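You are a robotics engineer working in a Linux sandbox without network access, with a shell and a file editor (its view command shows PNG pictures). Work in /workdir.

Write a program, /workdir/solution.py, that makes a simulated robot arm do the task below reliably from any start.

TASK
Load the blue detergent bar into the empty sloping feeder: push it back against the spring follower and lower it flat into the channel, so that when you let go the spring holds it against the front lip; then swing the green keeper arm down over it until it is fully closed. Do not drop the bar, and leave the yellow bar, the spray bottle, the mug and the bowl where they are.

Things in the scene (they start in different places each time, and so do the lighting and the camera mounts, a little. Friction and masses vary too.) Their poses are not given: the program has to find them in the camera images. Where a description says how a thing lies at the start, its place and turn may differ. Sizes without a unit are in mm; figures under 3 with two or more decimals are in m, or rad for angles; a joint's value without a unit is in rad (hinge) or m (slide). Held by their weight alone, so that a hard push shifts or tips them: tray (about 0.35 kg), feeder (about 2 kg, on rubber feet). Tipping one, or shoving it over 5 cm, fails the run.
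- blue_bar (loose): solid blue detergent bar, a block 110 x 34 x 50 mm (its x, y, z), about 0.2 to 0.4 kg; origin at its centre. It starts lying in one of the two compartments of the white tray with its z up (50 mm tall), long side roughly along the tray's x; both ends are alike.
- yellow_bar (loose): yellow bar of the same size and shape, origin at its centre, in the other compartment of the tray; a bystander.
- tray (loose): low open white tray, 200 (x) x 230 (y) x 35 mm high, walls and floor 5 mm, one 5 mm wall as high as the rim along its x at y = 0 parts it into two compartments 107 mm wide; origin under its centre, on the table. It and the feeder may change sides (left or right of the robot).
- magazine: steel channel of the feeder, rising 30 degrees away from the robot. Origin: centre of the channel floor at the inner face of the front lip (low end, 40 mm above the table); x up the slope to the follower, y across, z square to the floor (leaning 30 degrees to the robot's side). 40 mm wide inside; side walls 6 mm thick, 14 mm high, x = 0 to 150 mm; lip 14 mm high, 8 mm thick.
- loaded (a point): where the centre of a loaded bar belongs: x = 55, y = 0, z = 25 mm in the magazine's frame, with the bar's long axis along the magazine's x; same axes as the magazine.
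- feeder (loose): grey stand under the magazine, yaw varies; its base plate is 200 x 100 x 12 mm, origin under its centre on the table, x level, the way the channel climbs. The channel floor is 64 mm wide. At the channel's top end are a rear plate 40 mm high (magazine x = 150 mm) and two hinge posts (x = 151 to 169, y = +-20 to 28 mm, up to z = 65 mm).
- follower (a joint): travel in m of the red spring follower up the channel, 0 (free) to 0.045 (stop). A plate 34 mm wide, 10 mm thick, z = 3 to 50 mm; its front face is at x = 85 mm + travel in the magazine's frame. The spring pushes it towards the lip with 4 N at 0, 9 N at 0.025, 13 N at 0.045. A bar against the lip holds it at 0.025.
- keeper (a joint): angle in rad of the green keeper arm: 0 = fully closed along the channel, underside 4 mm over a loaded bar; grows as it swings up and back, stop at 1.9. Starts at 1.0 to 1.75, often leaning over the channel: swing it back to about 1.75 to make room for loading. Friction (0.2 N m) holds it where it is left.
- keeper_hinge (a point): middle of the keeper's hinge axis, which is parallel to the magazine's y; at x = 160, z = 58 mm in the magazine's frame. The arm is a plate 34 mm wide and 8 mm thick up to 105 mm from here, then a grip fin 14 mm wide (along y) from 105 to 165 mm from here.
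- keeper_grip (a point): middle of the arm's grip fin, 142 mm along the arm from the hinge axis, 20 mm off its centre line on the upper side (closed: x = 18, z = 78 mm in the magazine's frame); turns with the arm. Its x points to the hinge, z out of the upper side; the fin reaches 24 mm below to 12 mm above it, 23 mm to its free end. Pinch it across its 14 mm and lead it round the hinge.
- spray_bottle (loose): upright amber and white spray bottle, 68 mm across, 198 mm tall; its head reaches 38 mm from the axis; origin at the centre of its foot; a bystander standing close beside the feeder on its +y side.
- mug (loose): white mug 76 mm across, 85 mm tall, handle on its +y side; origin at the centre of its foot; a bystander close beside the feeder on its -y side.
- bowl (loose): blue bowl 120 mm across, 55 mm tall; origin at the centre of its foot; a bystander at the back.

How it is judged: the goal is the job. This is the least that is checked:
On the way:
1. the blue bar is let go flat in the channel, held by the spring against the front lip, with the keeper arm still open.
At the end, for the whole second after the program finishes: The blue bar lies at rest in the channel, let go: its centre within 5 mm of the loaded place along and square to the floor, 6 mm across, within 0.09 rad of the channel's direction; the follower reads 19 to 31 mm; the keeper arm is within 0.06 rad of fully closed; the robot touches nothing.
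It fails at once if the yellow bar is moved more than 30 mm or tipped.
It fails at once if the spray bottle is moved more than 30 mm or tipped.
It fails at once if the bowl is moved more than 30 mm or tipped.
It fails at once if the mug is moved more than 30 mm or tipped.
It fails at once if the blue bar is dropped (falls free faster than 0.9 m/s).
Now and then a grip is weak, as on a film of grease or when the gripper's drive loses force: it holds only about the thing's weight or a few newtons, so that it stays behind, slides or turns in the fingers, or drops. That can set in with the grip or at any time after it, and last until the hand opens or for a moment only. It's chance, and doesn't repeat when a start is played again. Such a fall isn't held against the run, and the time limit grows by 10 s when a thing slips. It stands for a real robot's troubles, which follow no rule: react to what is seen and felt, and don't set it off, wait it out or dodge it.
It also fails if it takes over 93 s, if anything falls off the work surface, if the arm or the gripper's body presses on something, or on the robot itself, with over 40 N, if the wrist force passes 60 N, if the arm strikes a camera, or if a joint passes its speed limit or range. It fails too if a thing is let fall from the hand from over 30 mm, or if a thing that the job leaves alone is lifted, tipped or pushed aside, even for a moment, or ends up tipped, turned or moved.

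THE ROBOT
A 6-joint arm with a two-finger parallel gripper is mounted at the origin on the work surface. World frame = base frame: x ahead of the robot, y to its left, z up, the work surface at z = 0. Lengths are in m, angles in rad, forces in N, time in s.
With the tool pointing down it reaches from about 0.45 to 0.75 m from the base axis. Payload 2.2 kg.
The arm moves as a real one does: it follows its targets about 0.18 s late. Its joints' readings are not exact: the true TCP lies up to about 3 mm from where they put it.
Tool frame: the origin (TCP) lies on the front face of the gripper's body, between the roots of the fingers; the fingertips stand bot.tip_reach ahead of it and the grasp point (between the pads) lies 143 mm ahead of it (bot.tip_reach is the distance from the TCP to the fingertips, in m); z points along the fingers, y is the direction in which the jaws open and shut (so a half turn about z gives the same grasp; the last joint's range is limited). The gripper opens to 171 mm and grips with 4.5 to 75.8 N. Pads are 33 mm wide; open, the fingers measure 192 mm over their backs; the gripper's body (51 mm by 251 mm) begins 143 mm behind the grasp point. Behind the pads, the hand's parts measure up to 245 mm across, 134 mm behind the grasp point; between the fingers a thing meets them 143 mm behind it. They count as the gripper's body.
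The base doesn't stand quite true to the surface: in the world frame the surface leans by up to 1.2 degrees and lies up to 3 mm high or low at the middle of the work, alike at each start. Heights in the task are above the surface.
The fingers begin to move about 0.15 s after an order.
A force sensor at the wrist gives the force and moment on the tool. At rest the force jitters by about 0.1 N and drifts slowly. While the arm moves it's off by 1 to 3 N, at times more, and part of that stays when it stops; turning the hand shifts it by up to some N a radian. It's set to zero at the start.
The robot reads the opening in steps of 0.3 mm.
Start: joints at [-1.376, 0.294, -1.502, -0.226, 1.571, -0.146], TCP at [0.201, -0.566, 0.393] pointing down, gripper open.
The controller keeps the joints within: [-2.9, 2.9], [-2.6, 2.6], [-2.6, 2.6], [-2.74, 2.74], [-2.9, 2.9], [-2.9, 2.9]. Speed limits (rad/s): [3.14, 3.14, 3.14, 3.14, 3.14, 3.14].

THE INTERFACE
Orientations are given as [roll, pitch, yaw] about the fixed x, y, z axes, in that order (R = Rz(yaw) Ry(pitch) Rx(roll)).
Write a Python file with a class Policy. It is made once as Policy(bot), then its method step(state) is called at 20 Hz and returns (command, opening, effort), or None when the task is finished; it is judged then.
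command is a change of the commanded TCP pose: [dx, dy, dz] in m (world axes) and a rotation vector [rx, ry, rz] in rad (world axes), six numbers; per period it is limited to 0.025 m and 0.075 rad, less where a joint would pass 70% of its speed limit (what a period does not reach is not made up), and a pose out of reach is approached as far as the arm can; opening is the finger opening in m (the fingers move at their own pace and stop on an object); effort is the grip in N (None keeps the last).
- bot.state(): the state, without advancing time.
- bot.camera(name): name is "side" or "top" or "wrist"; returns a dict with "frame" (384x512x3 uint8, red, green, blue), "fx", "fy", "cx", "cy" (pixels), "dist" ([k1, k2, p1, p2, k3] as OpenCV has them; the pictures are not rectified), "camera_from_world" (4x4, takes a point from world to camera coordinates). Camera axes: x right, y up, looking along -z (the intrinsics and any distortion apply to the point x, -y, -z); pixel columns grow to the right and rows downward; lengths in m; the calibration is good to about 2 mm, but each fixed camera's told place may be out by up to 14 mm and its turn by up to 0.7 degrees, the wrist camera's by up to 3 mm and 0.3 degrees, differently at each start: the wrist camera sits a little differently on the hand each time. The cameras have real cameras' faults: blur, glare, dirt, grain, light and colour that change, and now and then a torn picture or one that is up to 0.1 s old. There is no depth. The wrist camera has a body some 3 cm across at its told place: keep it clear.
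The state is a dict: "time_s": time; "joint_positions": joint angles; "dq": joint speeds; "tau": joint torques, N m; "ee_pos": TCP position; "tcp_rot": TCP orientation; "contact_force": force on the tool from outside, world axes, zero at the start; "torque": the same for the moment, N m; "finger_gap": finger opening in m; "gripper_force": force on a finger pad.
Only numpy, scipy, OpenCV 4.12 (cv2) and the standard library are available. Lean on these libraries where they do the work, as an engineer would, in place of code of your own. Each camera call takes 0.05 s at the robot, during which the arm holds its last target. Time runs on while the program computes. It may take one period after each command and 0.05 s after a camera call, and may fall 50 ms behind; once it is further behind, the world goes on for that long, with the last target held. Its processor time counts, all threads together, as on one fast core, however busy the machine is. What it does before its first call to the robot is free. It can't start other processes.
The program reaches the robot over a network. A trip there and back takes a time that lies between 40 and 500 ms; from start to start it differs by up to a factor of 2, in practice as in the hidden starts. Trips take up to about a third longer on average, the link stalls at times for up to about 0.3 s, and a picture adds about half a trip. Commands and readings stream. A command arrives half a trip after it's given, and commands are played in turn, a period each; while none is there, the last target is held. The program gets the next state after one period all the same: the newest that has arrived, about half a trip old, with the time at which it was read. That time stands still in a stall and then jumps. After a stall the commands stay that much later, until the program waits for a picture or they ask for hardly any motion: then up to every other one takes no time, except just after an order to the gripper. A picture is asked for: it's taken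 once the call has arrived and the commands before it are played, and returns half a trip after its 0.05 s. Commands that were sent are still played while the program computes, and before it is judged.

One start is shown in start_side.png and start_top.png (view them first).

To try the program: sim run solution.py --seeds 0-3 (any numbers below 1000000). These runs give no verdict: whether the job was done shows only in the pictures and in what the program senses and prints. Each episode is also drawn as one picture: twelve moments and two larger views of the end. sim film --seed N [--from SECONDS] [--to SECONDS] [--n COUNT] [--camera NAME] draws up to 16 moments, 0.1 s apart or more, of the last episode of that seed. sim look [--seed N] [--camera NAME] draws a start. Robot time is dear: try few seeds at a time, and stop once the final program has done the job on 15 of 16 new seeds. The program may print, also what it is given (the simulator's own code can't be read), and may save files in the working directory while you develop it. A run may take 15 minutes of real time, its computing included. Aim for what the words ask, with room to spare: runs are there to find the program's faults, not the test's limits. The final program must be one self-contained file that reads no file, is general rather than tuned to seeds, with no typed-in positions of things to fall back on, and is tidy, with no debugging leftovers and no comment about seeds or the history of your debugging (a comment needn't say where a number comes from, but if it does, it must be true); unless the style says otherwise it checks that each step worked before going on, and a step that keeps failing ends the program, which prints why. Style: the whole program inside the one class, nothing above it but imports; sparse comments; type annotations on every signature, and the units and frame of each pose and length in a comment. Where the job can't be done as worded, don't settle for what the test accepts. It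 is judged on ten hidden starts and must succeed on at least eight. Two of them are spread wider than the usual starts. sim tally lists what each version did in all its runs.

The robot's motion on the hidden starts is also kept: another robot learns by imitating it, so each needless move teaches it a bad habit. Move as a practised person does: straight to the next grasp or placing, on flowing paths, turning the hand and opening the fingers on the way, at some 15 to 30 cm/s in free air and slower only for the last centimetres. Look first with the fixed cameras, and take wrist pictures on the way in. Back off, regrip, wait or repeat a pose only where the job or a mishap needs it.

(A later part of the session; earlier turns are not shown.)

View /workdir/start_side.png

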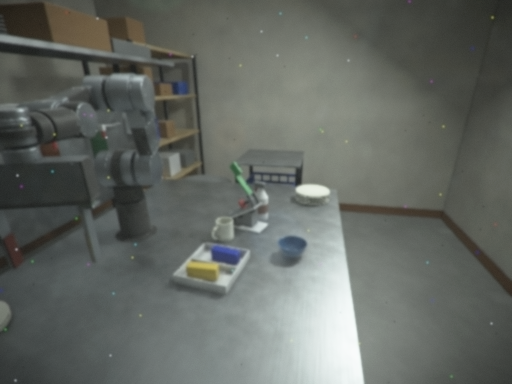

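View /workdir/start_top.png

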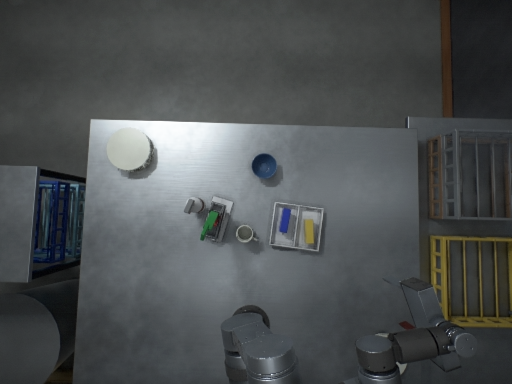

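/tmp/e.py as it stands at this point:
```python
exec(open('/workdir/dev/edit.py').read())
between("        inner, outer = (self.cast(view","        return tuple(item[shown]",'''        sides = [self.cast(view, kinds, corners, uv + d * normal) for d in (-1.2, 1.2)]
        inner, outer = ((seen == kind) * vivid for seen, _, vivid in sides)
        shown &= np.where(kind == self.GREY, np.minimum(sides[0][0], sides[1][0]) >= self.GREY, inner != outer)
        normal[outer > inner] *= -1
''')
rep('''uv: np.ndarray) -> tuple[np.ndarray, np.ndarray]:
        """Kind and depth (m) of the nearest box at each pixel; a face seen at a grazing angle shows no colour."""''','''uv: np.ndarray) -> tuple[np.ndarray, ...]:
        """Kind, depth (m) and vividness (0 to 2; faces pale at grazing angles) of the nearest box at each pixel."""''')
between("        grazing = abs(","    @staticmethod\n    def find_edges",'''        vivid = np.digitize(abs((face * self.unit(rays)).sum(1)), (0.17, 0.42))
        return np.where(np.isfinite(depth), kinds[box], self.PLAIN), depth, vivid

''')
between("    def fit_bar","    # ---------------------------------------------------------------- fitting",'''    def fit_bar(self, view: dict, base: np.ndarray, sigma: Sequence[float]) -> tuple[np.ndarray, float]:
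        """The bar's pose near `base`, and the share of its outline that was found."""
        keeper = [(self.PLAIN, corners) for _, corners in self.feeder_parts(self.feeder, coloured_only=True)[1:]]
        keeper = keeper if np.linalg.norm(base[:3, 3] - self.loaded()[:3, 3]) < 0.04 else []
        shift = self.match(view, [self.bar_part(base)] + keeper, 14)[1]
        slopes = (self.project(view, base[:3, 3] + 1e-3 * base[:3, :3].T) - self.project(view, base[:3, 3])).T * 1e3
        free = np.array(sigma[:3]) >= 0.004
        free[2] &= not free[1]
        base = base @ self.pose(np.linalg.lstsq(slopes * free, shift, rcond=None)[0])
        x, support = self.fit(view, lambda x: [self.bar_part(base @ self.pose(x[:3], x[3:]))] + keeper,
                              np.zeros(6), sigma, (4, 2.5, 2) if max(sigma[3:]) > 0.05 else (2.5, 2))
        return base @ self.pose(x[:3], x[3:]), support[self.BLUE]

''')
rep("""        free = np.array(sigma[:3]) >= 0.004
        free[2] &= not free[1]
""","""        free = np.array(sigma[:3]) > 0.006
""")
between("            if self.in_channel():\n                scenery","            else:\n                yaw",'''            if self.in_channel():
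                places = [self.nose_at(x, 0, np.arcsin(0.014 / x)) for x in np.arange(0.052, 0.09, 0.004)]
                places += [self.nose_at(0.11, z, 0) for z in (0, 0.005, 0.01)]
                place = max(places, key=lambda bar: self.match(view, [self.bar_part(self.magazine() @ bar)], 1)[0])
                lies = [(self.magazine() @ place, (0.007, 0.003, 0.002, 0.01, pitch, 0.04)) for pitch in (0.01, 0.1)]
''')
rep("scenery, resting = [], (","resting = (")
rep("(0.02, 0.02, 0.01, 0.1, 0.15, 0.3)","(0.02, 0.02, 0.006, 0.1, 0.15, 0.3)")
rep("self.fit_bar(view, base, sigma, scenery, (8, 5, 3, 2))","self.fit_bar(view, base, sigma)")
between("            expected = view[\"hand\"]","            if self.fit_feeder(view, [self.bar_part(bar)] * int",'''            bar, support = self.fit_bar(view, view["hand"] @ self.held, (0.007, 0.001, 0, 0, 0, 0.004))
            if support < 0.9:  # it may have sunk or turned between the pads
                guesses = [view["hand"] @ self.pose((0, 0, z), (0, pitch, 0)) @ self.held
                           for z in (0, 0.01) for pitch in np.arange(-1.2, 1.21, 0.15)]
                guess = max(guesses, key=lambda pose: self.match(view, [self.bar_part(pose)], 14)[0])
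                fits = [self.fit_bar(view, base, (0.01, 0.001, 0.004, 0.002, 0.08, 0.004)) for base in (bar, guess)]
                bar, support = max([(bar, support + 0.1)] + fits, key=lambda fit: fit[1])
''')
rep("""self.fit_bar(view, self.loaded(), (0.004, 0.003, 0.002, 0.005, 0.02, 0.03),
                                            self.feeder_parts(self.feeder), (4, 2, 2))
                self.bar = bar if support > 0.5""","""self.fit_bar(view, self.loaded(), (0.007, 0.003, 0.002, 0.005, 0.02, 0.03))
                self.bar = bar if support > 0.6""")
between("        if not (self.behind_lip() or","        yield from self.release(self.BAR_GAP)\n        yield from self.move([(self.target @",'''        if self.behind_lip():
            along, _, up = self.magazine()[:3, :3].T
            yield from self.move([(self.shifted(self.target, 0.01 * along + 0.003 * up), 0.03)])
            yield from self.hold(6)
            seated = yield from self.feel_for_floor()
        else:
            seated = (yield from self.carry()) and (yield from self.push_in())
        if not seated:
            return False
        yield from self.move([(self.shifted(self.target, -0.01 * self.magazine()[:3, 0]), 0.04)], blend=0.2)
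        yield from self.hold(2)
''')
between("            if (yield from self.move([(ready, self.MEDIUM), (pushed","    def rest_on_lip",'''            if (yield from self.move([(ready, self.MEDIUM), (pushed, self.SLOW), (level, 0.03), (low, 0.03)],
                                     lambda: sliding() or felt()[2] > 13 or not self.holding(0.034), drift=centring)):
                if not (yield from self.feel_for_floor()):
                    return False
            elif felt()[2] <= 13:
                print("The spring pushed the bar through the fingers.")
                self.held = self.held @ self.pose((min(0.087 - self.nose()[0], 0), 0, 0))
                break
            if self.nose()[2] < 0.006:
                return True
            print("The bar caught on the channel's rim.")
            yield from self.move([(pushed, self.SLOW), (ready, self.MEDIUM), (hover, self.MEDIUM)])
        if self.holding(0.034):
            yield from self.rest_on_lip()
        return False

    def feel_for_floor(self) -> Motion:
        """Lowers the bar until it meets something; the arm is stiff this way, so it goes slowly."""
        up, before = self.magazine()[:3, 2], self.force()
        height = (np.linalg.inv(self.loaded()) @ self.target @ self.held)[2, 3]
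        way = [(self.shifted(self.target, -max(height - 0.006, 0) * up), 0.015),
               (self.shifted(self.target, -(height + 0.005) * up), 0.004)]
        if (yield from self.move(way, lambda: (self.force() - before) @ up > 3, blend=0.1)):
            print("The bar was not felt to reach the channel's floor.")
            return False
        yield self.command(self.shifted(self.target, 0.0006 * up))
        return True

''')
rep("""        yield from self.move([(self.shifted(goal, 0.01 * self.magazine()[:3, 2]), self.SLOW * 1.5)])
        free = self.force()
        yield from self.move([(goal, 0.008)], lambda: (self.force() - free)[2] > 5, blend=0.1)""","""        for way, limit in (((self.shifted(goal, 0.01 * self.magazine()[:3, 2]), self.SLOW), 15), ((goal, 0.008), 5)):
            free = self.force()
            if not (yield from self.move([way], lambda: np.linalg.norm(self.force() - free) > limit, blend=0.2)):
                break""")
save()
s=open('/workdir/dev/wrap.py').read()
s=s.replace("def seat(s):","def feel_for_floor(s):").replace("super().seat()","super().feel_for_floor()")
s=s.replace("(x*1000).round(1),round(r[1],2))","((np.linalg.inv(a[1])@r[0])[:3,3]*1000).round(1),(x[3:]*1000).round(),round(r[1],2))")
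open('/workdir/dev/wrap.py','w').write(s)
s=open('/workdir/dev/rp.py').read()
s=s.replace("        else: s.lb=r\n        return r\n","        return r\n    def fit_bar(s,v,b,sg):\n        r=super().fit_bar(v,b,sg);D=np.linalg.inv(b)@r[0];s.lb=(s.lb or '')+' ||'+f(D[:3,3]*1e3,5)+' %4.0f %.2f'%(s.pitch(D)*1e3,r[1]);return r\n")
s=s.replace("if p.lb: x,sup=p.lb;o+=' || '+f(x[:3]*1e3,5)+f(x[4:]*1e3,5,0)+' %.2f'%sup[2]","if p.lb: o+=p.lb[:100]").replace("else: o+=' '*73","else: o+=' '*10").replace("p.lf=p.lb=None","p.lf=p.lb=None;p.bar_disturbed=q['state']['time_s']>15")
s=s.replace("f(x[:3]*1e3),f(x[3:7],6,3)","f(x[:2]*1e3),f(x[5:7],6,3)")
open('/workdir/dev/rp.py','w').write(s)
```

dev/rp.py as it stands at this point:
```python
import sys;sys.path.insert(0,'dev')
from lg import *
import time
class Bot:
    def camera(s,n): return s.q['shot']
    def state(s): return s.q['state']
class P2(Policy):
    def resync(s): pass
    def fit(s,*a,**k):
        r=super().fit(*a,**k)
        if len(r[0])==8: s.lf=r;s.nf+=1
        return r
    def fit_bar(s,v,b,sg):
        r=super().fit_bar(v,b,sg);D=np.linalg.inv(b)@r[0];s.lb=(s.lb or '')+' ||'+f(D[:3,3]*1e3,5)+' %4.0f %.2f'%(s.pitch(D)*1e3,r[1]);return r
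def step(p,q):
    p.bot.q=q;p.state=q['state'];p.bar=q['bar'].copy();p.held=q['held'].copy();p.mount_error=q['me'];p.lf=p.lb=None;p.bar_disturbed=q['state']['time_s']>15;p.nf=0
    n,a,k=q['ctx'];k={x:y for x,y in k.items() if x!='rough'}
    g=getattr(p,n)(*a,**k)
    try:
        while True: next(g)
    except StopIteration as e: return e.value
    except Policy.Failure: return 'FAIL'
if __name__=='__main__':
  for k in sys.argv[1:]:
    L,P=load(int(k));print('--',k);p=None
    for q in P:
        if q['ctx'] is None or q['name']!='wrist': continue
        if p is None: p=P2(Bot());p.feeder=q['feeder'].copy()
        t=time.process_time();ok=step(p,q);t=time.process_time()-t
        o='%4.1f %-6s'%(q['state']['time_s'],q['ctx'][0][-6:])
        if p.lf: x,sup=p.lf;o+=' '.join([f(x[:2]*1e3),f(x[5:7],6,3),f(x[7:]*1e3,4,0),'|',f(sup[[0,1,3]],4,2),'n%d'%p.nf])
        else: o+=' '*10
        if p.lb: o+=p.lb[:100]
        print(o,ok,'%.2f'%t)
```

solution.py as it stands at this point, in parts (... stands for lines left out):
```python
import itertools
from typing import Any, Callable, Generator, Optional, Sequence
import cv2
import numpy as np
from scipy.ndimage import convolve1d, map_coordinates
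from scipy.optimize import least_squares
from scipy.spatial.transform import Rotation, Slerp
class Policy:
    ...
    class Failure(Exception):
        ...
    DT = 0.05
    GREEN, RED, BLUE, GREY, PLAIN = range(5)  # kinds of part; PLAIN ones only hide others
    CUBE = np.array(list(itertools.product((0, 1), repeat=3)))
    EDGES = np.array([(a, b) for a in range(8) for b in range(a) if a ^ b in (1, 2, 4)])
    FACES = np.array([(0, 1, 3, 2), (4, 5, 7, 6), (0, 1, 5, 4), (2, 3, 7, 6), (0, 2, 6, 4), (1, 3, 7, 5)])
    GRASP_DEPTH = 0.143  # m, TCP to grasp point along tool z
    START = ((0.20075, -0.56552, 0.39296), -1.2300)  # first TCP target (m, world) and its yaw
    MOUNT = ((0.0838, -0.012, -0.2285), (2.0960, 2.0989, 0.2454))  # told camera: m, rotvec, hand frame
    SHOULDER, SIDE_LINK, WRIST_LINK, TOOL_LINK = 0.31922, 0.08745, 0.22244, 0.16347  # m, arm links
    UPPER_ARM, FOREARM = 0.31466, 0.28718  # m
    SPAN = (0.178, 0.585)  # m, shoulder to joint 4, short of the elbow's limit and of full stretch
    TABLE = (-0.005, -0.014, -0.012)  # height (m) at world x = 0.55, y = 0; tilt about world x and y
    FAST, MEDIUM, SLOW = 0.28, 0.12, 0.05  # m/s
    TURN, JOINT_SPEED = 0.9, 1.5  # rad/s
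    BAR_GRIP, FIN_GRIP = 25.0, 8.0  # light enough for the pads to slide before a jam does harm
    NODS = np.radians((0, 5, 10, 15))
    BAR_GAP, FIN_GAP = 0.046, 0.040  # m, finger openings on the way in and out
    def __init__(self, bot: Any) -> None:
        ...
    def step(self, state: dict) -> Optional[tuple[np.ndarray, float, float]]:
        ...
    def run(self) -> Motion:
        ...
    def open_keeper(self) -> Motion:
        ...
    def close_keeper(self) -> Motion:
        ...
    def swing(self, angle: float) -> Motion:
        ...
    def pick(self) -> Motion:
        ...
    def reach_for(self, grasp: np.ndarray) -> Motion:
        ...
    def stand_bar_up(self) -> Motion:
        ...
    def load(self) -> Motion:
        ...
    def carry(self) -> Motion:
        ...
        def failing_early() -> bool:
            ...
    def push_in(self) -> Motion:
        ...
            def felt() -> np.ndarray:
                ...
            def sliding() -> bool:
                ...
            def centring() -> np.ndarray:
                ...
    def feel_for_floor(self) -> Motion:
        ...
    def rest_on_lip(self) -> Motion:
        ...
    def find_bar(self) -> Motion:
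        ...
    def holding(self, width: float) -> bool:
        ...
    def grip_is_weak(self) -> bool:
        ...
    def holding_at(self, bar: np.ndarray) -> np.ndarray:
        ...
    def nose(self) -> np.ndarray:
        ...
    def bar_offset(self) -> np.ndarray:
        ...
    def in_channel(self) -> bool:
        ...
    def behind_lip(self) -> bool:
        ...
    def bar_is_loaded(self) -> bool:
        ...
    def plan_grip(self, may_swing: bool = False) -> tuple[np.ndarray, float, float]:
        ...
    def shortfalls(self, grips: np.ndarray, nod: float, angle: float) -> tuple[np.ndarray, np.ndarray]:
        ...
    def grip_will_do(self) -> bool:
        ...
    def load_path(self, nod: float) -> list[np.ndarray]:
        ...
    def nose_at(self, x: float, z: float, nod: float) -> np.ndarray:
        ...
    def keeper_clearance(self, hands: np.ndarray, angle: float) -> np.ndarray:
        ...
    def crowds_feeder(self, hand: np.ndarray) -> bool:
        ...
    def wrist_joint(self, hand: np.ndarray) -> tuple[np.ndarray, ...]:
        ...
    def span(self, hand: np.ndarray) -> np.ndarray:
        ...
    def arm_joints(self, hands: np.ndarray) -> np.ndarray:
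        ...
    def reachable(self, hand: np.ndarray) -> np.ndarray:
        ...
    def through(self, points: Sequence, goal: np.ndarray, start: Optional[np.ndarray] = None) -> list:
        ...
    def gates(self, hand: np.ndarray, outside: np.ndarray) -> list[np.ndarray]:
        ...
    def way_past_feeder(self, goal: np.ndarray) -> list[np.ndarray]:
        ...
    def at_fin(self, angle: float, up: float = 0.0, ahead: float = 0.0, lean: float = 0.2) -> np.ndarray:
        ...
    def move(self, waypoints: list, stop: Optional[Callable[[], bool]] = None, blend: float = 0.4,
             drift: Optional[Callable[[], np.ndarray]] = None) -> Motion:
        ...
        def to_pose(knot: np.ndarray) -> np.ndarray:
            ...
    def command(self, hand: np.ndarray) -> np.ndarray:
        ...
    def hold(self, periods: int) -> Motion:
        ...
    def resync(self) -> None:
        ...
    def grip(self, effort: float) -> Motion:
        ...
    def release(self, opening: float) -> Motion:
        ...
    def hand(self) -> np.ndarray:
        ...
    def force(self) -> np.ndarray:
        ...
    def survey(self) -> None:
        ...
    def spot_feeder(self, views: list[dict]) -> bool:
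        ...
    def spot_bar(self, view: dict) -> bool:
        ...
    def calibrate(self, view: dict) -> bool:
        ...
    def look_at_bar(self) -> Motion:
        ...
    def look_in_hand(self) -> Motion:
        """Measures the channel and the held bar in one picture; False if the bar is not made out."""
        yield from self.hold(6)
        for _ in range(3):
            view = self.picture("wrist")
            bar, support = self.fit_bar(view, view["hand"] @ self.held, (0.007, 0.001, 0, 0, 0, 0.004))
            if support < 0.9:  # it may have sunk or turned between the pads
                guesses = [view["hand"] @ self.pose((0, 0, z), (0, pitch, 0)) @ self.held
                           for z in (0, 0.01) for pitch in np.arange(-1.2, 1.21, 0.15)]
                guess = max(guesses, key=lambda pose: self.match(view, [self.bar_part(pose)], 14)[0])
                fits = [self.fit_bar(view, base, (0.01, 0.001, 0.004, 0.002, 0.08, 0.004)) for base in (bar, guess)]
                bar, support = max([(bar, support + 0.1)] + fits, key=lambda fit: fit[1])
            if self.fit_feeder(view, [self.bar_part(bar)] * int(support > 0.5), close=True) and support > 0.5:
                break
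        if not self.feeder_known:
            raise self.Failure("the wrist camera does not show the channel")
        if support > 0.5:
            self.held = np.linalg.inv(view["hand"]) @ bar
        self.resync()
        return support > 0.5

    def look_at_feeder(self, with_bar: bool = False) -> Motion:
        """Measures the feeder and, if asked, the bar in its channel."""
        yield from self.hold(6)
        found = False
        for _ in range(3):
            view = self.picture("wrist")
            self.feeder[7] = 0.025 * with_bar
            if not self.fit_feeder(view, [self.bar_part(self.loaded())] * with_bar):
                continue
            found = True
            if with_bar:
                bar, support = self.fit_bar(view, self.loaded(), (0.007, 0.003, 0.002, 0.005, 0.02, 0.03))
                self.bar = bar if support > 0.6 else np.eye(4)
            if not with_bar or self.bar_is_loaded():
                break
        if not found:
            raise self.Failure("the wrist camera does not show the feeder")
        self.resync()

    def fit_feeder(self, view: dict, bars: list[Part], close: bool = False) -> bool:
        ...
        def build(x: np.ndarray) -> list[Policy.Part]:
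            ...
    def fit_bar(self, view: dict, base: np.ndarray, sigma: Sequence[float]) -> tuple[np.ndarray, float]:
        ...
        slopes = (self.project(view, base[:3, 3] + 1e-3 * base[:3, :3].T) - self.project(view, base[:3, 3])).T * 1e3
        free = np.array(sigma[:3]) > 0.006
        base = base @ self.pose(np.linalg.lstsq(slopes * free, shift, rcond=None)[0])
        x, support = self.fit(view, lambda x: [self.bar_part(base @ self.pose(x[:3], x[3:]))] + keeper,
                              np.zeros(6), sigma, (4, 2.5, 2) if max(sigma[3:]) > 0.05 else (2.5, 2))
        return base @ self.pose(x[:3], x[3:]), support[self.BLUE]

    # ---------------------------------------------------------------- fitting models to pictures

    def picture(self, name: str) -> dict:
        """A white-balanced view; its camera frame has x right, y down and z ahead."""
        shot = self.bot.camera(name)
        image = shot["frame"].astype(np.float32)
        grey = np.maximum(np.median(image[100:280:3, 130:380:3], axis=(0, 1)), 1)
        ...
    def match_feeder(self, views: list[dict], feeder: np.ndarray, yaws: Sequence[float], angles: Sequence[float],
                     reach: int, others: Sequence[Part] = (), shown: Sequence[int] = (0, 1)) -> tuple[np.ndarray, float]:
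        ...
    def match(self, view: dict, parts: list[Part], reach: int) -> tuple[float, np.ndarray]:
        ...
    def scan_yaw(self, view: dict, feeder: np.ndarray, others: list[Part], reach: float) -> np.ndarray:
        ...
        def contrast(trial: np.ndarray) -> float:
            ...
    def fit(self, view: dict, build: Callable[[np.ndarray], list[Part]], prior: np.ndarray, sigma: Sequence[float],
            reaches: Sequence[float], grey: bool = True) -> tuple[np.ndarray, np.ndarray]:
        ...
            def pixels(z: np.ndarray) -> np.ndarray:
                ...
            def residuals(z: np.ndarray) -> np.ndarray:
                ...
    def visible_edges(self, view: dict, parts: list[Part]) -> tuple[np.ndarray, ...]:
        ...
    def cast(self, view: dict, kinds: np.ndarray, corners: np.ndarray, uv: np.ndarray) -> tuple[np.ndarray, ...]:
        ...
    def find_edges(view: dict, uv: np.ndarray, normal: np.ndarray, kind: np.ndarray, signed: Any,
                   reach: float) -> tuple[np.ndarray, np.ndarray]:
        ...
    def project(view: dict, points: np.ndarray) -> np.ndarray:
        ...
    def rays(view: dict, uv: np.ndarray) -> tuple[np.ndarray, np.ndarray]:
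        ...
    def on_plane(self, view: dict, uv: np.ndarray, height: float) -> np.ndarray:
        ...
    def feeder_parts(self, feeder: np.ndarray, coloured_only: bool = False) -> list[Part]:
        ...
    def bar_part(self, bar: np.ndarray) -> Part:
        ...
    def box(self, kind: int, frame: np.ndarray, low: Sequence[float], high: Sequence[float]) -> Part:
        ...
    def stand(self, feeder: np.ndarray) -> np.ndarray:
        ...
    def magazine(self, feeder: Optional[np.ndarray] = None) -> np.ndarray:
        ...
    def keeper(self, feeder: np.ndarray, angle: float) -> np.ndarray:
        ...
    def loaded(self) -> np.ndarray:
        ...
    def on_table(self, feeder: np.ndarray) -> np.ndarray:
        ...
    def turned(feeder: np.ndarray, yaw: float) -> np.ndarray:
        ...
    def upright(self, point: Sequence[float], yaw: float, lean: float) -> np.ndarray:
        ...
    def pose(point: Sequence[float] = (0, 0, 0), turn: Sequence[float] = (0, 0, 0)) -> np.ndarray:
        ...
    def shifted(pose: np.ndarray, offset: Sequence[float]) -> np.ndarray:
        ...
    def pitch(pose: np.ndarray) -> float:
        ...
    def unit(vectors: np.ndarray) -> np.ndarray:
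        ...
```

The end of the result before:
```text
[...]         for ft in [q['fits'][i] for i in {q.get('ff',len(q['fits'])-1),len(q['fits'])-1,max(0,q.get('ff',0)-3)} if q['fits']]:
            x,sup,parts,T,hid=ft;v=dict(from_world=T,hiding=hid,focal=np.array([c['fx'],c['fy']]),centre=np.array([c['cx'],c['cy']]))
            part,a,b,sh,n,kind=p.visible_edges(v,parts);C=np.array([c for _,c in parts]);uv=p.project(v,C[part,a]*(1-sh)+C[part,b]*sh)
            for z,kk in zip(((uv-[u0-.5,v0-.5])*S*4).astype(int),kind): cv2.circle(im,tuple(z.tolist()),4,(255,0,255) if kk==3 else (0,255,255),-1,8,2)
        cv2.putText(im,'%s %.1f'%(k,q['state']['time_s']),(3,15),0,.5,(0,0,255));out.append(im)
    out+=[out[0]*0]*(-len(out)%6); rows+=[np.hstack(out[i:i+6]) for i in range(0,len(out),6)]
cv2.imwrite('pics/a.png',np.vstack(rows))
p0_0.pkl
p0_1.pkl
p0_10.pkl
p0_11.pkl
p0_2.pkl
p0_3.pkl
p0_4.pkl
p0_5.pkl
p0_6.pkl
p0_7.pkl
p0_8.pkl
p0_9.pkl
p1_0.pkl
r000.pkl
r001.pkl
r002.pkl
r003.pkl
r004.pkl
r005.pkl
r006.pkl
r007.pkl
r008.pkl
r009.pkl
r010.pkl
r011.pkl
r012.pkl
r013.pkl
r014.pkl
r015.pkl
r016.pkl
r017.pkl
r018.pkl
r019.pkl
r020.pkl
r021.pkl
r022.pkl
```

```bash
cd /workdir && cat dev/lg.py | head -30; cat > dev/ms.py <<'E'
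import sys;sys.path.insert(0,'dev')
from lg import *
class Bot:
    def camera(s,n): return s.q['shot']
for k in sys.argv[1:]:
    L,P=load(int(k));p=Policy(Bot());last=-9
    for i,q in enumerate(P):
        if q['ctx'] is None or q['name']!='wrist': continue
        n,a,kw=q['ctx']
        if not(n=='look_in_hand' or kw.get('with_bar')): continue
        p.bot.q=q;p.state=q['state'];p.mount_error=q['me'];p.feeder=q['feeder'].copy()
        if 'ff' not in q: continue
        p.feeder=q['fits'][q['ff']][0]
        v=p.picture('wrist')
        if n=='look_in_hand': base=v['hand']@q['held'];sg=(0.007,0.001,0,0,0,0.004);oth=[]
        else: base=p.loaded();sg=(0.007, 0.003, 0.002, 0.005, 0.02, 0.03);oth=[(p.PLAIN,c) for _,c in p.feeder_parts(p.feeder,True)[1:]]
        o='%2s %4.1f %s '%(k,q['state']['time_s'],n[-4:])
        for dx in (0,-.008,-.016,.008):
            b=base@p.pose((dx,0,0))
            x,sup=p.fit(v,lambda x:[p.bar_part(b@p.pose(x[:3],x[3:]))]+oth,np.zeros(6),sg,(2.5,2))
            o+='| %5.1f %.2f '%((x[0]+dx)*1e3,sup[2])
        xs=np.arange(-.024,.0161,.002)
        sc=[p.match(v,[p.bar_part(base@p.pose((x,0,0)))]+oth,1)[0] for x in xs]
        print(o,'area %.0f'%(xs[np.argmax(sc)]*1e3),'%.2f'%(sc[12]/max(sc)))
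E
OMP_NUM_THREADS=1 python3 dev/ms.py 3 4 5 6 7 8 9 10 11 12 13 14 19 20 21 22
```

```text
import sys,pickle,numpy as np,cv2
sys.path.insert(0,'.')
from solution import Policy
from scipy.spatial.transform import Rotation as R
np.set_printoptions(suppress=True,linewidth=220)
def load(k):
    L=[];P=[]
    with open('data/r%03d.pkl'%k,'rb') as f:
        while True:
            try:l,p=pickle.load(f)
            except Exception:break
            L.append(l);P+=p
    return L,P
def hand(l):
    T=np.eye(4);T[:3,:3]=R.from_euler('xyz',l['tcp_rot']).as_matrix();T[:3,3]=l['ee_pos']+T[:3,2]*.143;return T
f=lambda v,w=6,p=1:' '.join('%*.*f'%(w,p,x) for x in v)
if __name__=='__main__':
    L,P=load(int(sys.argv[1]));a,b=map(float,sys.argv[2:4]);n=int(sys.argv[4]) if len(sys.argv)>4 else 1
    for l in [l for l in L if a<=l['time_s']<=b][::n]:
        Mi=np.linalg.inv(l['mag']);H=Mi@hand(l);T=Mi@l['target']
        print('%5.2f'%l['time_s'],'T',f(T[:3,3]*1e3),'H',f(H[:3,3]*1e3),'dr',f(R.from_matrix(H[:3,:3]@T[:3,:3].T).as_rotvec()*1e3,4,0),'F',f(Mi[:3,:3]@l['contact_force'],5),'M',f(Mi[:3,:3]@l['torque'],5,2),'g %.1f %.1f'%(l['finger_gap']*1e3,l['gripper_force']),*l['where'][-2:])
 3 22.4 hand |   0.4 0.87 |  -0.1 0.84 | -13.2 0.70 |   8.6 0.63  area 2 0.99
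 3 27.7 eder |  -2.0 0.85 |  -2.2 0.81 | -20.2 0.75 |   7.7 0.62  area -2 0.98
 3 33.4 eder |  -1.2 0.56 |  -7.7 0.56 | -15.8 0.48 |   8.1 0.43  area 0 1.00
 3 33.4 eder |  -1.1 0.56 |  -7.8 0.56 | -16.0 0.45 |   8.1 0.43  area 2 0.98
 3 33.4 eder |  -0.4 0.69 |  -7.2 0.50 | -14.9 0.52 |   8.1 0.43  area 4 0.97
 4 16.5 hand |   0.6 0.87 |  -9.5 0.78 |  -9.5 0.79 |   9.6 0.77  area 2 1.00
 4 21.9 eder |   0.1 0.86 |  -0.1 0.81 | -17.9 0.70 |   7.9 0.68  area -4 0.98
 4 27.6 eder |   1.2 1.00 |  -8.0 0.83 | -14.3 0.75 |   8.1 0.86  area 4 0.99
 5 15.6 hand |   2.3 0.92 |  -7.7 0.81 |  -7.6 0.78 |   7.1 0.60  area 0 1.00
 5 20.8 eder |   0.5 0.85 |   0.2 0.85 | -16.8 0.72 |   7.4 0.65  area -2 1.00
 5 26.4 eder |   0.6 1.00 |  -8.0 0.89 | -16.0 0.80 |   8.1 0.86  area 2 1.00
 6  8.4 hand |   0.9 0.96 |  -8.6 0.80 |  -8.7 0.76 |   8.7 0.83  area 2 0.99
 6 13.8 eder |   0.7 0.91 | -14.1 0.76 | -14.2 0.74 |   7.9 0.73  area 0 1.00
 6 19.3 eder |   3.1 1.00 |  -8.3 0.89 | -15.4 0.81 |   8.1 0.88  area 4 0.98
 7 17.1 hand |  -0.3 0.88 |  -0.3 0.88 | -12.4 0.69 |   7.0 0.65  area 4 1.00
 7 22.7 eder |   0.1 0.81 |  -0.2 0.81 | -19.5 0.82 |   8.2 0.62  area -2 0.98
 7 28.3 eder |  -0.2 0.81 |  -8.0 0.72 | -16.1 0.70 |   8.1 0.62  area 2 0.99
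 8 16.5 hand |  -0.1 0.89 | -11.5 0.78 | -16.2 0.62 |  10.2 0.70  area 0 1.00
 8 22.2 eder |   0.7 0.85 |   0.4 0.81 | -17.2 0.72 |   8.2 0.62  area 0 1.00
 8 27.7 eder |   0.8 1.00 |  -8.0 0.89 | -16.0 0.75 |   8.0 0.86  area 2 1.00
 9 14.6 hand |  -0.5 0.82 | -11.7 0.76 | -11.7 0.76 |   9.7 0.69  area -2 0.98
 9 20.1 eder |   1.3 0.85 |  -6.4 0.67 | -16.5 0.75 |  10.9 0.67  area 0 1.00
 9 25.8 eder |  -0.5 0.94 |  -8.5 0.95 | -16.0 0.83 |   7.7 0.87  area -2 1.00
 9 29.9 eder |  -0.6 1.00 |  -8.0 0.89 | -16.1 0.80 |   8.0 0.86  area 2 1.00
10  7.6 hand |   0.3 1.00 |  -0.1 0.87 | -12.3 0.81 |  10.3 0.73  area 2 0.98
10  7.6 hand |   0.2 0.98 |   0.0 0.87 | -12.3 0.80 |  10.3 0.75  area 2 0.98
10  7.6 hand |   0.3 0.97 |  -0.2 0.88 | -12.2 0.80 |  10.2 0.73  area 2 0.98
10 15.7 hand |  -2.0 0.72 |  -9.6 0.80 |  -9.6 0.78 |   8.7 0.64  area 0 1.00
10 15.7 hand |  -2.0 0.75 |  -9.6 0.80 |  -9.6 0.80 |   8.7 0.64  area 0 1.00
10 15.7 hand |  -2.0 0.75 |  -9.7 0.78 |  -9.7 0.76 |   8.6 0.64  area 0 1.00
11 16.1 hand |  -1.0 0.82 |  -1.0 0.86 | -15.9 0.76 |  -0.6 0.77  area -22 0.98
11 21.6 eder |   3.9 0.83 | -14.3 0.72 | -14.4 0.72 |   4.1 0.81  area 4 0.98
11 27.3 eder |  -0.2 0.94 |  -8.0 0.88 | -16.0 0.82 |   8.0 0.83  area 4 0.99
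11 31.1 eder |  -0.7 0.94 |  -1.1 0.88 | -15.8 0.74 |   8.1 0.71  area 2 0.99
12 18.1 hand |  -0.4 0.92 |  -9.3 0.81 | -10.7 0.67 |   8.1 0.83  area 0 1.00
13  8.1 hand |   0.2 0.98 |  -9.7 0.81 |  -9.7 0.81 |   8.5 0.83  area 4 0.98
13 13.5 eder |   1.9 0.91 |  -7.0 0.68 | -15.8 0.74 |   2.1 0.89  area 0 1.00
13 19.2 eder |   2.5 1.00 |  -8.0 0.83 | -16.0 0.70 |   2.9 1.00  area 6 0.97
14 15.6 hand |  -0.2 1.00 |  -0.2 1.00 | -18.4 0.74 |  -0.2 1.00  area 2 1.00
19 17.3 hand |  -0.2 0.71 |  -6.1 0.63 |  -8.9 0.59 |   7.9 0.70  area 0 1.00
19 26.3 hand |  -0.9 0.79 |  -7.8 0.71 | -10.7 0.74 |   7.4 0.72  area -2 0.99
19 32.9 eder |  -2.9 0.75 |  -9.1 0.73 | -21.9 0.67 |   8.6 0.68  area -4 0.96
19 38.5 eder |  -2.0 0.91 |  -2.4 0.87 | -17.1 0.62 |   4.6 0.84  area 8 0.98
20 46.9 hand |   0.9 0.98 |  -8.2 0.81 | -13.0 0.67 |   8.9 0.83  area 4 0.96
20 52.1 eder |  -1.1 0.84 |  -1.3 0.81 | -18.9 0.72 |   8.4 0.67  area -6 0.99
20 57.9 eder |  -0.1 1.00 |  -8.3 0.89 | -15.8 0.80 |   8.1 0.86  area 2 1.00
21 15.9 hand |  -0.5 0.97 |  -1.4 0.79 | -12.8 0.78 |   9.9 0.69  area 2 0.97
21 24.2 hand |   2.1 0.70 |  -9.4 0.96 | -10.1 0.84 |   9.7 0.58  area -8 0.95
21 28.4 hand |  -2.4 0.69 | -11.2 0.81 | -15.1 0.84 |   8.3 0.61  area -6 0.98
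21 33.6 eder |   3.4 0.53 |  -8.1 0.50 |  -9.8 0.50 |  12.8 0.45  area -22 0.60
21 39.2 eder |   1.2 0.86 |  -7.9 0.80 | -15.9 0.82 |   8.1 0.67  area -24 0.80
21 43.5 eder |   3.1 0.79 | -10.3 0.82 | -13.1 0.82 |   3.7 0.79  area -24 0.83
21 47.4 eder |   0.8 0.79 |  -7.9 0.67 | -16.0 0.74 |   3.0 0.79  area -24 0.79
21 51.5 eder |   1.0 0.79 |  -7.9 0.73 | -15.8 0.74 |   8.1 0.67  area -24 0.79
22 16.3 hand |  -1.3 0.97 |  -1.5 0.86 | -13.9 0.72 |   7.1 0.85  area 0 1.00
22 28.8 eder |   0.5 0.79 |  -4.9 0.78 | -18.9 0.80 |   0.7 0.81  area 2 0.99
22 34.7 eder |   3.4 1.00 |  -2.6 1.00 | -16.1 0.80 |   3.8 1.00  area 2 0.99
```

```bash
cd /workdir && cat > /tmp/e.py <<'E'
exec(open('dev/edit.py').read())
between('''            bar, support = self.fit_bar(view, view["hand"] @ self.held, (0.007''','''            if self.fit_feeder(view, [self.bar_part(bar)] * int(''','''            bar, support = self.fit_held_bar(view)
''')
rep('''                bar, support = self.fit_bar(view, self.loaded(), (0.007, 0.003, 0.002, 0.005, 0.02, 0.03))
                self.bar = bar if support > 0.6 else np.eye(4)
''','''                self.bar = self.fit_loaded_bar(view)
''')
between('''    def fit_bar(self''','''    # ---------------------------------------------------------------- fitting models''','''    def fit_held_bar(self, view: dict) -> tuple[np.ndarray, float]:
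        """The bar is taken to sit as it was gripped unless a slid or turned one fits clearly better."""
        gripped, rigid = view["hand"] @ self.held, (0.007, 0.001, 0, 0, 0, 0.004)
        bar, support = self.fit_bar(view, gripped, rigid)
        if support > 0.85:
            return bar, support
        slid = [self.fit_bar(view, gripped @ self.pose((x, 0, 0)), rigid) for x in (-0.018, -0.009, 0.009)]
        bar, support = max([(bar, support + 0.06)] + slid, key=lambda fit: fit[1])
        guesses = [view["hand"] @ self.pose((x, 0, z), (0, pitch, 0)) @ self.held
                   for x in (-0.012, 0, 0.012) for z in (0, 0.01) for pitch in np.arange(-1.2, 1.21, 0.15)]
        guess = max(guesses, key=lambda pose: self.match(view, [self.bar_part(pose)], 1)[0])
        turned = [self.fit_bar(view, base, (0.01, 0.001, 0.004, 0.002, 0.08, 0.004)) for base in (bar, guess)]
        return max([(bar, support + 0.06)] + turned, key=lambda fit: fit[1])

    def fit_loaded_bar(self, view: dict) -> np.ndarray:
        """The bar's pose in the channel, or the identity if it is not near its loaded place."""
        keeper = [(self.PLAIN, corners) for _, corners in self.feeder_parts(self.feeder, coloured_only=True)[1:]]
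        bar, support = self.fit_bar(view, self.loaded(), (0.007, 0.003, 0.002, 0.005, 0.02, 0.03), keeper)
        scores = [self.match(view, [self.bar_part(bar @ self.pose((-x, 0, 0))), *keeper], 1)[0] for x in (0, 0.025, 0.05)]
        return bar if support > 0.5 and scores[0] > 0.92 * max(scores) else np.eye(4)

    def fit_bar(self, view: dict, base: np.ndarray, sigma: Sequence[float],
                others: Sequence[Part] = ()) -> tuple[np.ndarray, float]:
        """The bar's pose near `base`, and the share of its outline that was found."""
        loose = np.array(sigma[:3]) > 0.015
        if loose.any():
            slopes = (self.project(view, base[:3, 3] + 1e-3 * base[:3, :3].T) - self.project(view, base[:3, 3])).T * 1e3
            shift = self.match(view, [self.bar_part(base)], 14)[1]
            base = base @ self.pose(np.linalg.lstsq(slopes * loose, shift, rcond=None)[0])
        x, support = self.fit(view, lambda x: [self.bar_part(base @ self.pose(x[:3], x[3:])), *others],
                              np.zeros(6), sigma, (4, 2.5, 2) if max(sigma[3:]) > 0.05 else (2.5, 2))
        return base @ self.pose(x[:3], x[3:]), support[self.BLUE]

''')
save()
E
python3 /tmp/e.py
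python3 - <<'E'
s=open('/workdir/dev/rp.py').read()
s=s.replace('''    def fit_bar(s,v,b,sg):
        r=super().fit_bar(v,b,sg);''','''    def fit_held_bar(s,v):
        r=super().fit_held_bar(v);D=np.linalg.inv(v['hand']@s.held)@r[0];s.lb=' HELD'+f(D[:3,3]*1e3,5)+' %4.0f %.2f'%(s.pitch(D)*1e3,r[1])+s.lb;return r
    def fit_loaded_bar(s,v):
        r=super().fit_loaded_bar(v);s.bar=r;s.lb=' LOADED %s'%s.bar_is_loaded()+s.lb;return r
    def fit_bar(s,v,b,sg,*a):
        r=super().fit_bar(v,b,sg,*a);''').replace('p.lb[:100]','p.lb[:70]')
open('/workdir/dev/rp.py','w').write(s)
E
OMP_NUM_THREADS=1 python3 dev/rp.py 3 4 5 6 7 8 9 10 11 12 13 14 19 20 21 22 | grep -E '^--|\|\|'
```

```text
-- 3
11.7 at_bar           || -3.0   0.0   0.3    1 0.94 None 0.02
16.1 at_bar           || -1.2   1.1   3.8    1 1.00 None 0.02
17.3 at_bar           || -2.7  -0.1   3.0    1 0.98 None 0.02
22.4 n_hand 380.0  244.7 -0.197  1.867    0 | 0.00 0.96 0.94 n1 HELD  0.4  -0.3  -0.0    0 0.87 ||  0.4  -0.3  -0.0    0 0.87 True 0.02
27.7 feeder 381.7  244.8 -0.198  1.866   25 | 0.83 0.67 0.82 n1 LOADED True || -1.0   2.4   1.8   24 0.83 None 0.08
33.4 feeder 380.5  244.6 -0.198  0.000   25 | 0.93 0.00 0.83 n1 LOADED True || -0.6   1.8   1.2    3 0.56 None 0.11
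33.4 feeder 380.4  244.5 -0.197 -0.003   25 | 0.96 0.00 0.84 n1 LOADED True || -0.8   1.7   0.9    2 0.56 None 0.11
33.4 feeder 379.4  244.7 -0.195 -0.013   25 | 0.97 0.00 0.82 n1 LOADED True ||  0.6   2.0   1.2    3 0.69 None 0.11
-- 4
11.0 at_bar           ||  0.3   0.1   0.1    0 1.00 None 0.02
16.5 n_hand 490.9 -125.5 -0.094  1.818    0 | 0.00 0.89 0.83 n1 HELD  0.6  -0.4   0.0    0 0.87 ||  0.6  -0.4   0.0    0 0.87 True 0.03
21.9 feeder 491.3 -125.7 -0.093  1.819   25 | 0.84 1.00 0.91 n1 LOADED True ||  0.1  -0.9   1.5   17 0.86 None 0.09
27.6 feeder 489.8 -126.5 -0.084 -0.016   25 | 0.94 0.00 0.91 n1 LOADED True ||  2.3   0.5   1.7    5 1.00 None 0.12
-- 5
10.1 at_bar           || -1.4  -0.6   0.2    1 0.90 None 0.02
15.6 n_hand 484.1 -292.3 -0.293  1.782    0 | 0.00 0.88 0.81 n1 HELD  2.3  -0.5  -0.0    0 0.92 ||  2.3  -0.5  -0.0    0 0.92 True 0.03
20.8 feeder 485.7 -293.7 -0.294  1.788   26 | 1.00 0.87 0.86 n1 LOADED True ||  0.4  -0.6   1.9   15 0.85 None 0.09
26.4 feeder 485.7 -293.2 -0.290 -0.002   25 | 0.97 0.00 0.95 n1 LOADED True ||  0.7   0.3   1.8    5 1.00 None 0.12
-- 6
 3.0 at_bar           ||  1.7   0.2   0.2    1 1.00 None 0.02
 8.4 n_hand 390.9  311.5 -0.152  1.670    0 | 0.00 1.00 0.80 n2 HELD  0.9  -0.5   0.0    0 0.96 ||  0.9  -0.5   0.0    0 0.96 True 0.05
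13.8 feeder 390.0  312.1 -0.153  1.660   26 | 0.94 0.90 0.88 n1 LOADED True ||  0.7   1.9   1.9   16 0.91 None 0.09
19.3 feeder 388.0  311.8 -0.152 -0.036   25 | 0.92 0.00 0.80 n1 LOADED True ||  3.9   3.4   2.3    6 1.00 None 0.12
-- 7
11.8 at_bar           || -4.0   0.3   0.2    1 0.88 None 0.02
17.1 n_hand 380.2  244.5 -0.193  1.869    0 | 0.00 0.89 0.90 n1 HELD -0.3  -0.3  -0.0   -0 0.88 || -0.3  -0.3  -0.0   -0 0.88 True 0.03
22.7 feeder 381.5  243.6 -0.193  1.871   25 | 0.97 0.71 0.83 n1 LOADED True || -1.3  -0.8   1.8   27 0.81 None 0.09
28.3 feeder 380.3  244.2 -0.192  0.035   25 | 0.96 0.00 0.90 n1 LOADED True ||  0.0  -0.4   1.4    4 0.81 None 0.12
-- 8
10.5 at_bar           || -1.6  -0.1   0.4    1 0.88 None 0.02
16.5 n_hand 433.2 -325.0 -0.248  1.771    0 | 0.00 1.00 0.66 n1 HELD -0.1  -0.4   0.0   -0 0.89 || -0.1  -0.4   0.0   -0 0.89 True 0.03
22.2 feeder 438.3 -323.3 -0.258  1.775   26 | 1.00 0.93 0.89 n1 LOADED True ||  0.3  -0.5   1.9   17 0.85 None 0.08
27.7 feeder 436.6 -324.7 -0.251  0.006   25 | 0.99 0.00 0.85 n1 LOADED True ||  1.2   0.5   1.1    3 1.00 None 0.11
-- 9
 9.5 at_bar           || -1.9  -0.4  -0.1    1 0.98 None 0.02
14.6 n_hand 433.9 -226.4  0.200  1.757    0 | 0.00 0.89 0.83 n1 HELD -0.5  -0.8  -0.0    0 0.94 || -0.5  -0.8  -0.0    0 0.82 ||  6.3 True 0.20
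20.1 feeder 434.7 -226.2  0.198  1.755   25 | 0.94 0.85 0.87 n1 LOADED True || -0.2  -0.4   1.7   16 0.85 None 0.08
25.8 feeder 433.7 -226.7  0.202  0.052   25 | 1.00 0.00 0.80 n1 LOADED True ||  0.4  -0.7   1.0    4 0.88 None 0.11
29.9 feeder 434.1 -226.8  0.199 -0.007   25 | 1.00 0.00 0.85 n1 LOADED True || -0.3  -0.5   1.2    3 1.00 None 0.11
-- 10
 3.4 at_bar           ||  0.4  -0.1  -0.1    0 1.00 None 0.02
 7.6 n_hand 420.4  221.0  0.194  1.700    0 | 0.00 0.97 0.93 n2 HELD  0.3  -0.3  -0.0    0 1.00 ||  0.3  -0.3  -0.0    0 1.00 True 0.05
 7.6 n_hand 420.4  220.7  0.195  1.700    0 | 0.00 0.97 0.96 n1 HELD  0.2  -0.3  -0.0    0 0.98 ||  0.2  -0.3  -0.0    0 0.98 True 0.03
 7.6 n_hand 420.4  220.8  0.195  1.700    0 | 0.00 0.97 0.94 n1 HELD  0.3  -0.3  -0.0    0 0.97 ||  0.3  -0.3  -0.0    0 0.97 True 0.02
11.9 n_hand 422.7  221.8  0.193  1.700    0 | 0.00 0.95 0.96 n1 HELD  1.3  -0.6   0.0   -0 0.54 ||  1.3  -0.6   0.0   -0 0.42 ||  2.1 True 0.19
12.8 at_bar           ||  0.5   3.0  -0.9    0 1.00 None 0.03
15.7 n_hand 423.2  221.7  0.193  1.700    0 | 0.00 0.97 0.94 n1 HELD -5.0  -0.4  -7.9 -157 0.98 || -2.0  -0.2  -0.0    0 0.72 ||  8.9 True 0.19
15.7 n_hand 423.2  221.6  0.194  1.700    0 | 0.00 0.97 0.93 n1 HELD -5.1  -0.4  -7.8 -184 1.00 || -2.0  -0.2   0.0   -0 0.75 ||  8.1 True 0.19
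15.7 n_hand 423.1  221.7  0.193  1.700    0 | 0.00 0.93 0.94 n1 HELD -5.1  -0.4  -7.7 -185 0.98 || -2.0  -0.2   0.0   -0 0.75 ||  8.0 True 0.19
-- 11
10.3 at_bar           || -3.3  -1.3  -0.1   -0 1.00 None 0.02
16.1 n_hand 378.4 -249.3 -0.329  1.791    0 | 0.00 0.84 0.87 n1 HELD -1.0  -0.8   0.0   -0 0.95 || -1.0  -0.8   0.0   -0 0.82 || -4.6 True 0.19
21.6 feeder 377.0 -251.2 -0.326  1.814   29 | 0.93 0.87 0.88 n1 LOADED True ||  4.2   1.2   0.8    8 0.83 None 0.09
27.3 feeder 381.0 -250.5 -0.329  0.047   25 | 1.00 0.00 0.83 n1 LOADED True || -0.1  -0.3   1.2    4 0.94 None 0.11
31.1 feeder 381.0 -250.6 -0.332 -0.011   25 | 0.93 0.00 0.95 n1 LOADED True || -0.2  -0.0   1.6    4 0.94 None 0.11
-- 12
12.4 at_bar           || -0.4  -0.0   0.2    1 1.00 None 0.02
18.1 n_hand 343.0  339.4 -0.223  1.793    0 | 0.00 1.00 0.79 n1 HELD -0.4  -0.8   0.0   -0 0.92 || -0.4  -0.8   0.0   -0 0.92 True 0.02
-- 13
 3.1 at_bar           ||  1.2   0.9   0.0    1 0.95 None 0.02
 8.1 n_hand 493.2  235.1 -0.169  1.760    0 | 0.00 1.00 0.93 n2 HELD  0.2  -0.5   0.0    0 0.98 ||  0.2  -0.5   0.0    0 0.98 True 0.04
13.5 feeder 493.0  236.0 -0.173  1.730   27 | 0.88 0.92 0.80 n1 LOADED True ||  1.4  -1.5   0.7   11 0.91 None 0.07
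19.2 feeder 490.9  235.8 -0.168 -0.030   25 | 0.98 0.00 0.94 n1 LOADED True ||  2.9  -1.1  -0.1   -1 1.00 None 0.10
-- 14
11.2 at_bar           || -7.3  -0.2  -0.3   -0 1.00 None 0.02
15.6 n_hand 404.6  141.0  0.249  1.841    0 | 0.00 0.86 0.86 n1 HELD -0.2  -0.7  -0.0   -0 1.00 || -0.2  -0.7  -0.0   -0 1.00 True 0.02
-- 19
12.2 at_bar           ||  0.6  -2.4  -0.3   -1 0.86 None 0.02
17.3 n_hand 512.7  260.3 -0.024  1.786    0 | 0.00 0.76 0.80 n1 HELD -0.2  -0.2  -0.0    0 0.83 || -0.2  -0.2  -0.0    0 0.71 ||  7.1 True 0.20
22.4 n_hand 512.1  259.9 -0.023  1.786    0 | 0.00 0.83 0.80 n1 HELD  1.8  -0.1  -0.0   -0 0.57 ||  1.8  -0.1  -0.0   -0 0.45 || -1.0 True 0.20
23.4 at_bar           ||  1.6   0.5   1.6   12 1.00 None 0.03
26.3 n_hand 512.7  260.2 -0.026  1.786    0 | 0.00 0.81 0.72 n1 HELD -0.9  -0.4   0.0   -0 0.91 || -0.9  -0.4   0.0   -0 0.79 ||  7.0 True 0.20
32.9 feeder 512.0  259.4 -0.025  1.788   26 | 0.88 0.73 0.87 n1 LOADED True || -2.9  -0.6  -1.5    5 0.75 None 0.09
38.5 feeder 510.6  259.8 -0.022 -0.017   25 | 0.91 0.00 0.88 n1 LOADED True || -2.0  -1.8   1.3    1 0.91 None 0.11
-- 20
12.6 at_bar           ||  0.1  -0.4  -0.1   -0 0.89 None 0.02
23.4 at_bar           || -0.3   7.0  -6.4   -1 0.62 || -1.4   2.5   0.7    6 1.00 None 0.03
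24.5 at_bar           || -0.6   7.7  -2.2   -0 0.59 || -5.7  -1.3   0.0   -5 0.96 None 0.03
35.2 at_bar           ||  2.3   0.2   2.9    0 0.95 None 0.02
36.3 at_bar           ||  0.5   0.2   0.6    1 1.00 None 0.02
40.5 at_bar           ||  1.3   2.4   6.7    0 1.00 None 0.02
41.6 at_bar           ||  0.2  -0.0   2.5   -0 1.00 None 0.02
46.9 n_hand 527.8  287.9 -0.176  1.751    0 | 0.00 1.00 0.79 n1 HELD  0.9  -0.6   0.0   -0 0.98 ||  0.9  -0.6   0.0   -0 0.98 True 0.03
52.1 feeder 526.2  288.9 -0.178  1.745   25 | 0.97 0.93 0.86 n1 LOADED True || -1.4  -1.0   1.6   20 0.84 None 0.08
57.9 feeder 525.1  286.9 -0.171  0.007   25 | 0.98 0.00 0.86 n1 LOADED True || -0.1  -0.5   1.4    2 1.00 None 0.10
-- 21
10.4 at_bar           || -1.8  -0.6   0.1    1 1.00 None 0.02
15.9 n_hand 365.5 -328.6  0.063  1.760    0 | 0.00 1.00 0.91 n1 HELD -0.5  -0.8  -0.0    0 0.97 || -0.5  -0.8  -0.0    0 0.97 True 0.02
20.3 n_hand 363.5 -328.1  0.062  1.760    0 | 0.00 0.95 0.78 n1 HELD  1.2  -0.9   0.0    0 0.59 ||  1.2  -0.9   0.0    0 0.47 ||  1.5 True 0.18
21.2 at_bar           ||  3.2  -0.2  -2.5    0 0.76 || -2.9  -0.1   1.9  205 1.00 None 0.04
24.2 n_hand 365.5 -328.7  0.066  1.760    0 | 0.00 1.00 0.95 n1 HELD -9.4  -1.0  -0.0   -0 1.02 ||  2.1  -1.0   0.0   -0 0.70 ||  5.5 True 0.18
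28.4 n_hand 365.4 -328.6  0.063  1.760    0 | 0.00 1.00 0.91 n1 HELD-13.3   0.2   2.9   74 0.96 || -2.4   0.1   0.0   -0 0.69 ||  2.9 True 0.17
33.6 feeder 364.8 -327.9  0.061  1.762   24 | 0.91 0.15 0.95 n3 LOADED False LOADED False LOADED False ||  3.5   0.9   0.1   -1 0.53  None 0.22
39.2 feeder 361.6 -328.5  0.064  0.062   25 | 1.00 0.00 0.83 n3 LOADED False LOADED False LOADED False ||  1.2   1.6   1.1    4 0.86  None 0.34
43.5 feeder 361.3 -328.5  0.063  0.053   25 | 1.00 0.00 0.89 n3 LOADED False LOADED False LOADED False ||  3.1   1.5   0.7    3 0.79  None 0.32
47.4 feeder 361.3 -328.5  0.064  0.056   25 | 0.99 0.00 0.88 n3 LOADED False LOADED False LOADED False ||  0.8   1.6   0.8    3 0.79  None 0.32
51.5 feeder 361.2 -328.6  0.064  0.055   25 | 0.99 0.00 0.89 n3 LOADED False LOADED False LOADED False ||  1.0   1.5   0.8    3 0.79  None 0.33
-- 22
11.6 at_bar           || -0.6   0.7   0.2    0 0.95 None 0.02
16.3 n_hand 571.7  186.1 -0.128  1.760    0 | 0.00 0.76 0.88 n1 HELD -1.3  -0.1   0.0    0 0.97 || -1.3  -0.1   0.0    0 0.97 True 0.03
21.1 n_hand 577.5  186.2 -0.132  1.760    0 | 0.00 0.78 0.77 n3 HELD 19.6   0.5 -48.5 -649 0.87 || -8.1  -0.4   0.0    0 0.26 || -3.5 True 0.23
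22.0 at_bar           ||  6.1  -1.4   3.4   -2 1.00 None 0.03
28.8 feeder 573.6  187.8 -0.136  1.738   28 | 0.86 0.50 0.76 n1 LOADED True || -3.9  -0.5   0.4   -3 0.81 None 0.09
34.7 feeder 576.3  185.0 -0.136  0.090   25 | 0.88 0.00 0.88 n1 LOADED True ||  0.4  -0.5   1.7    5 0.86 None 0.11
```

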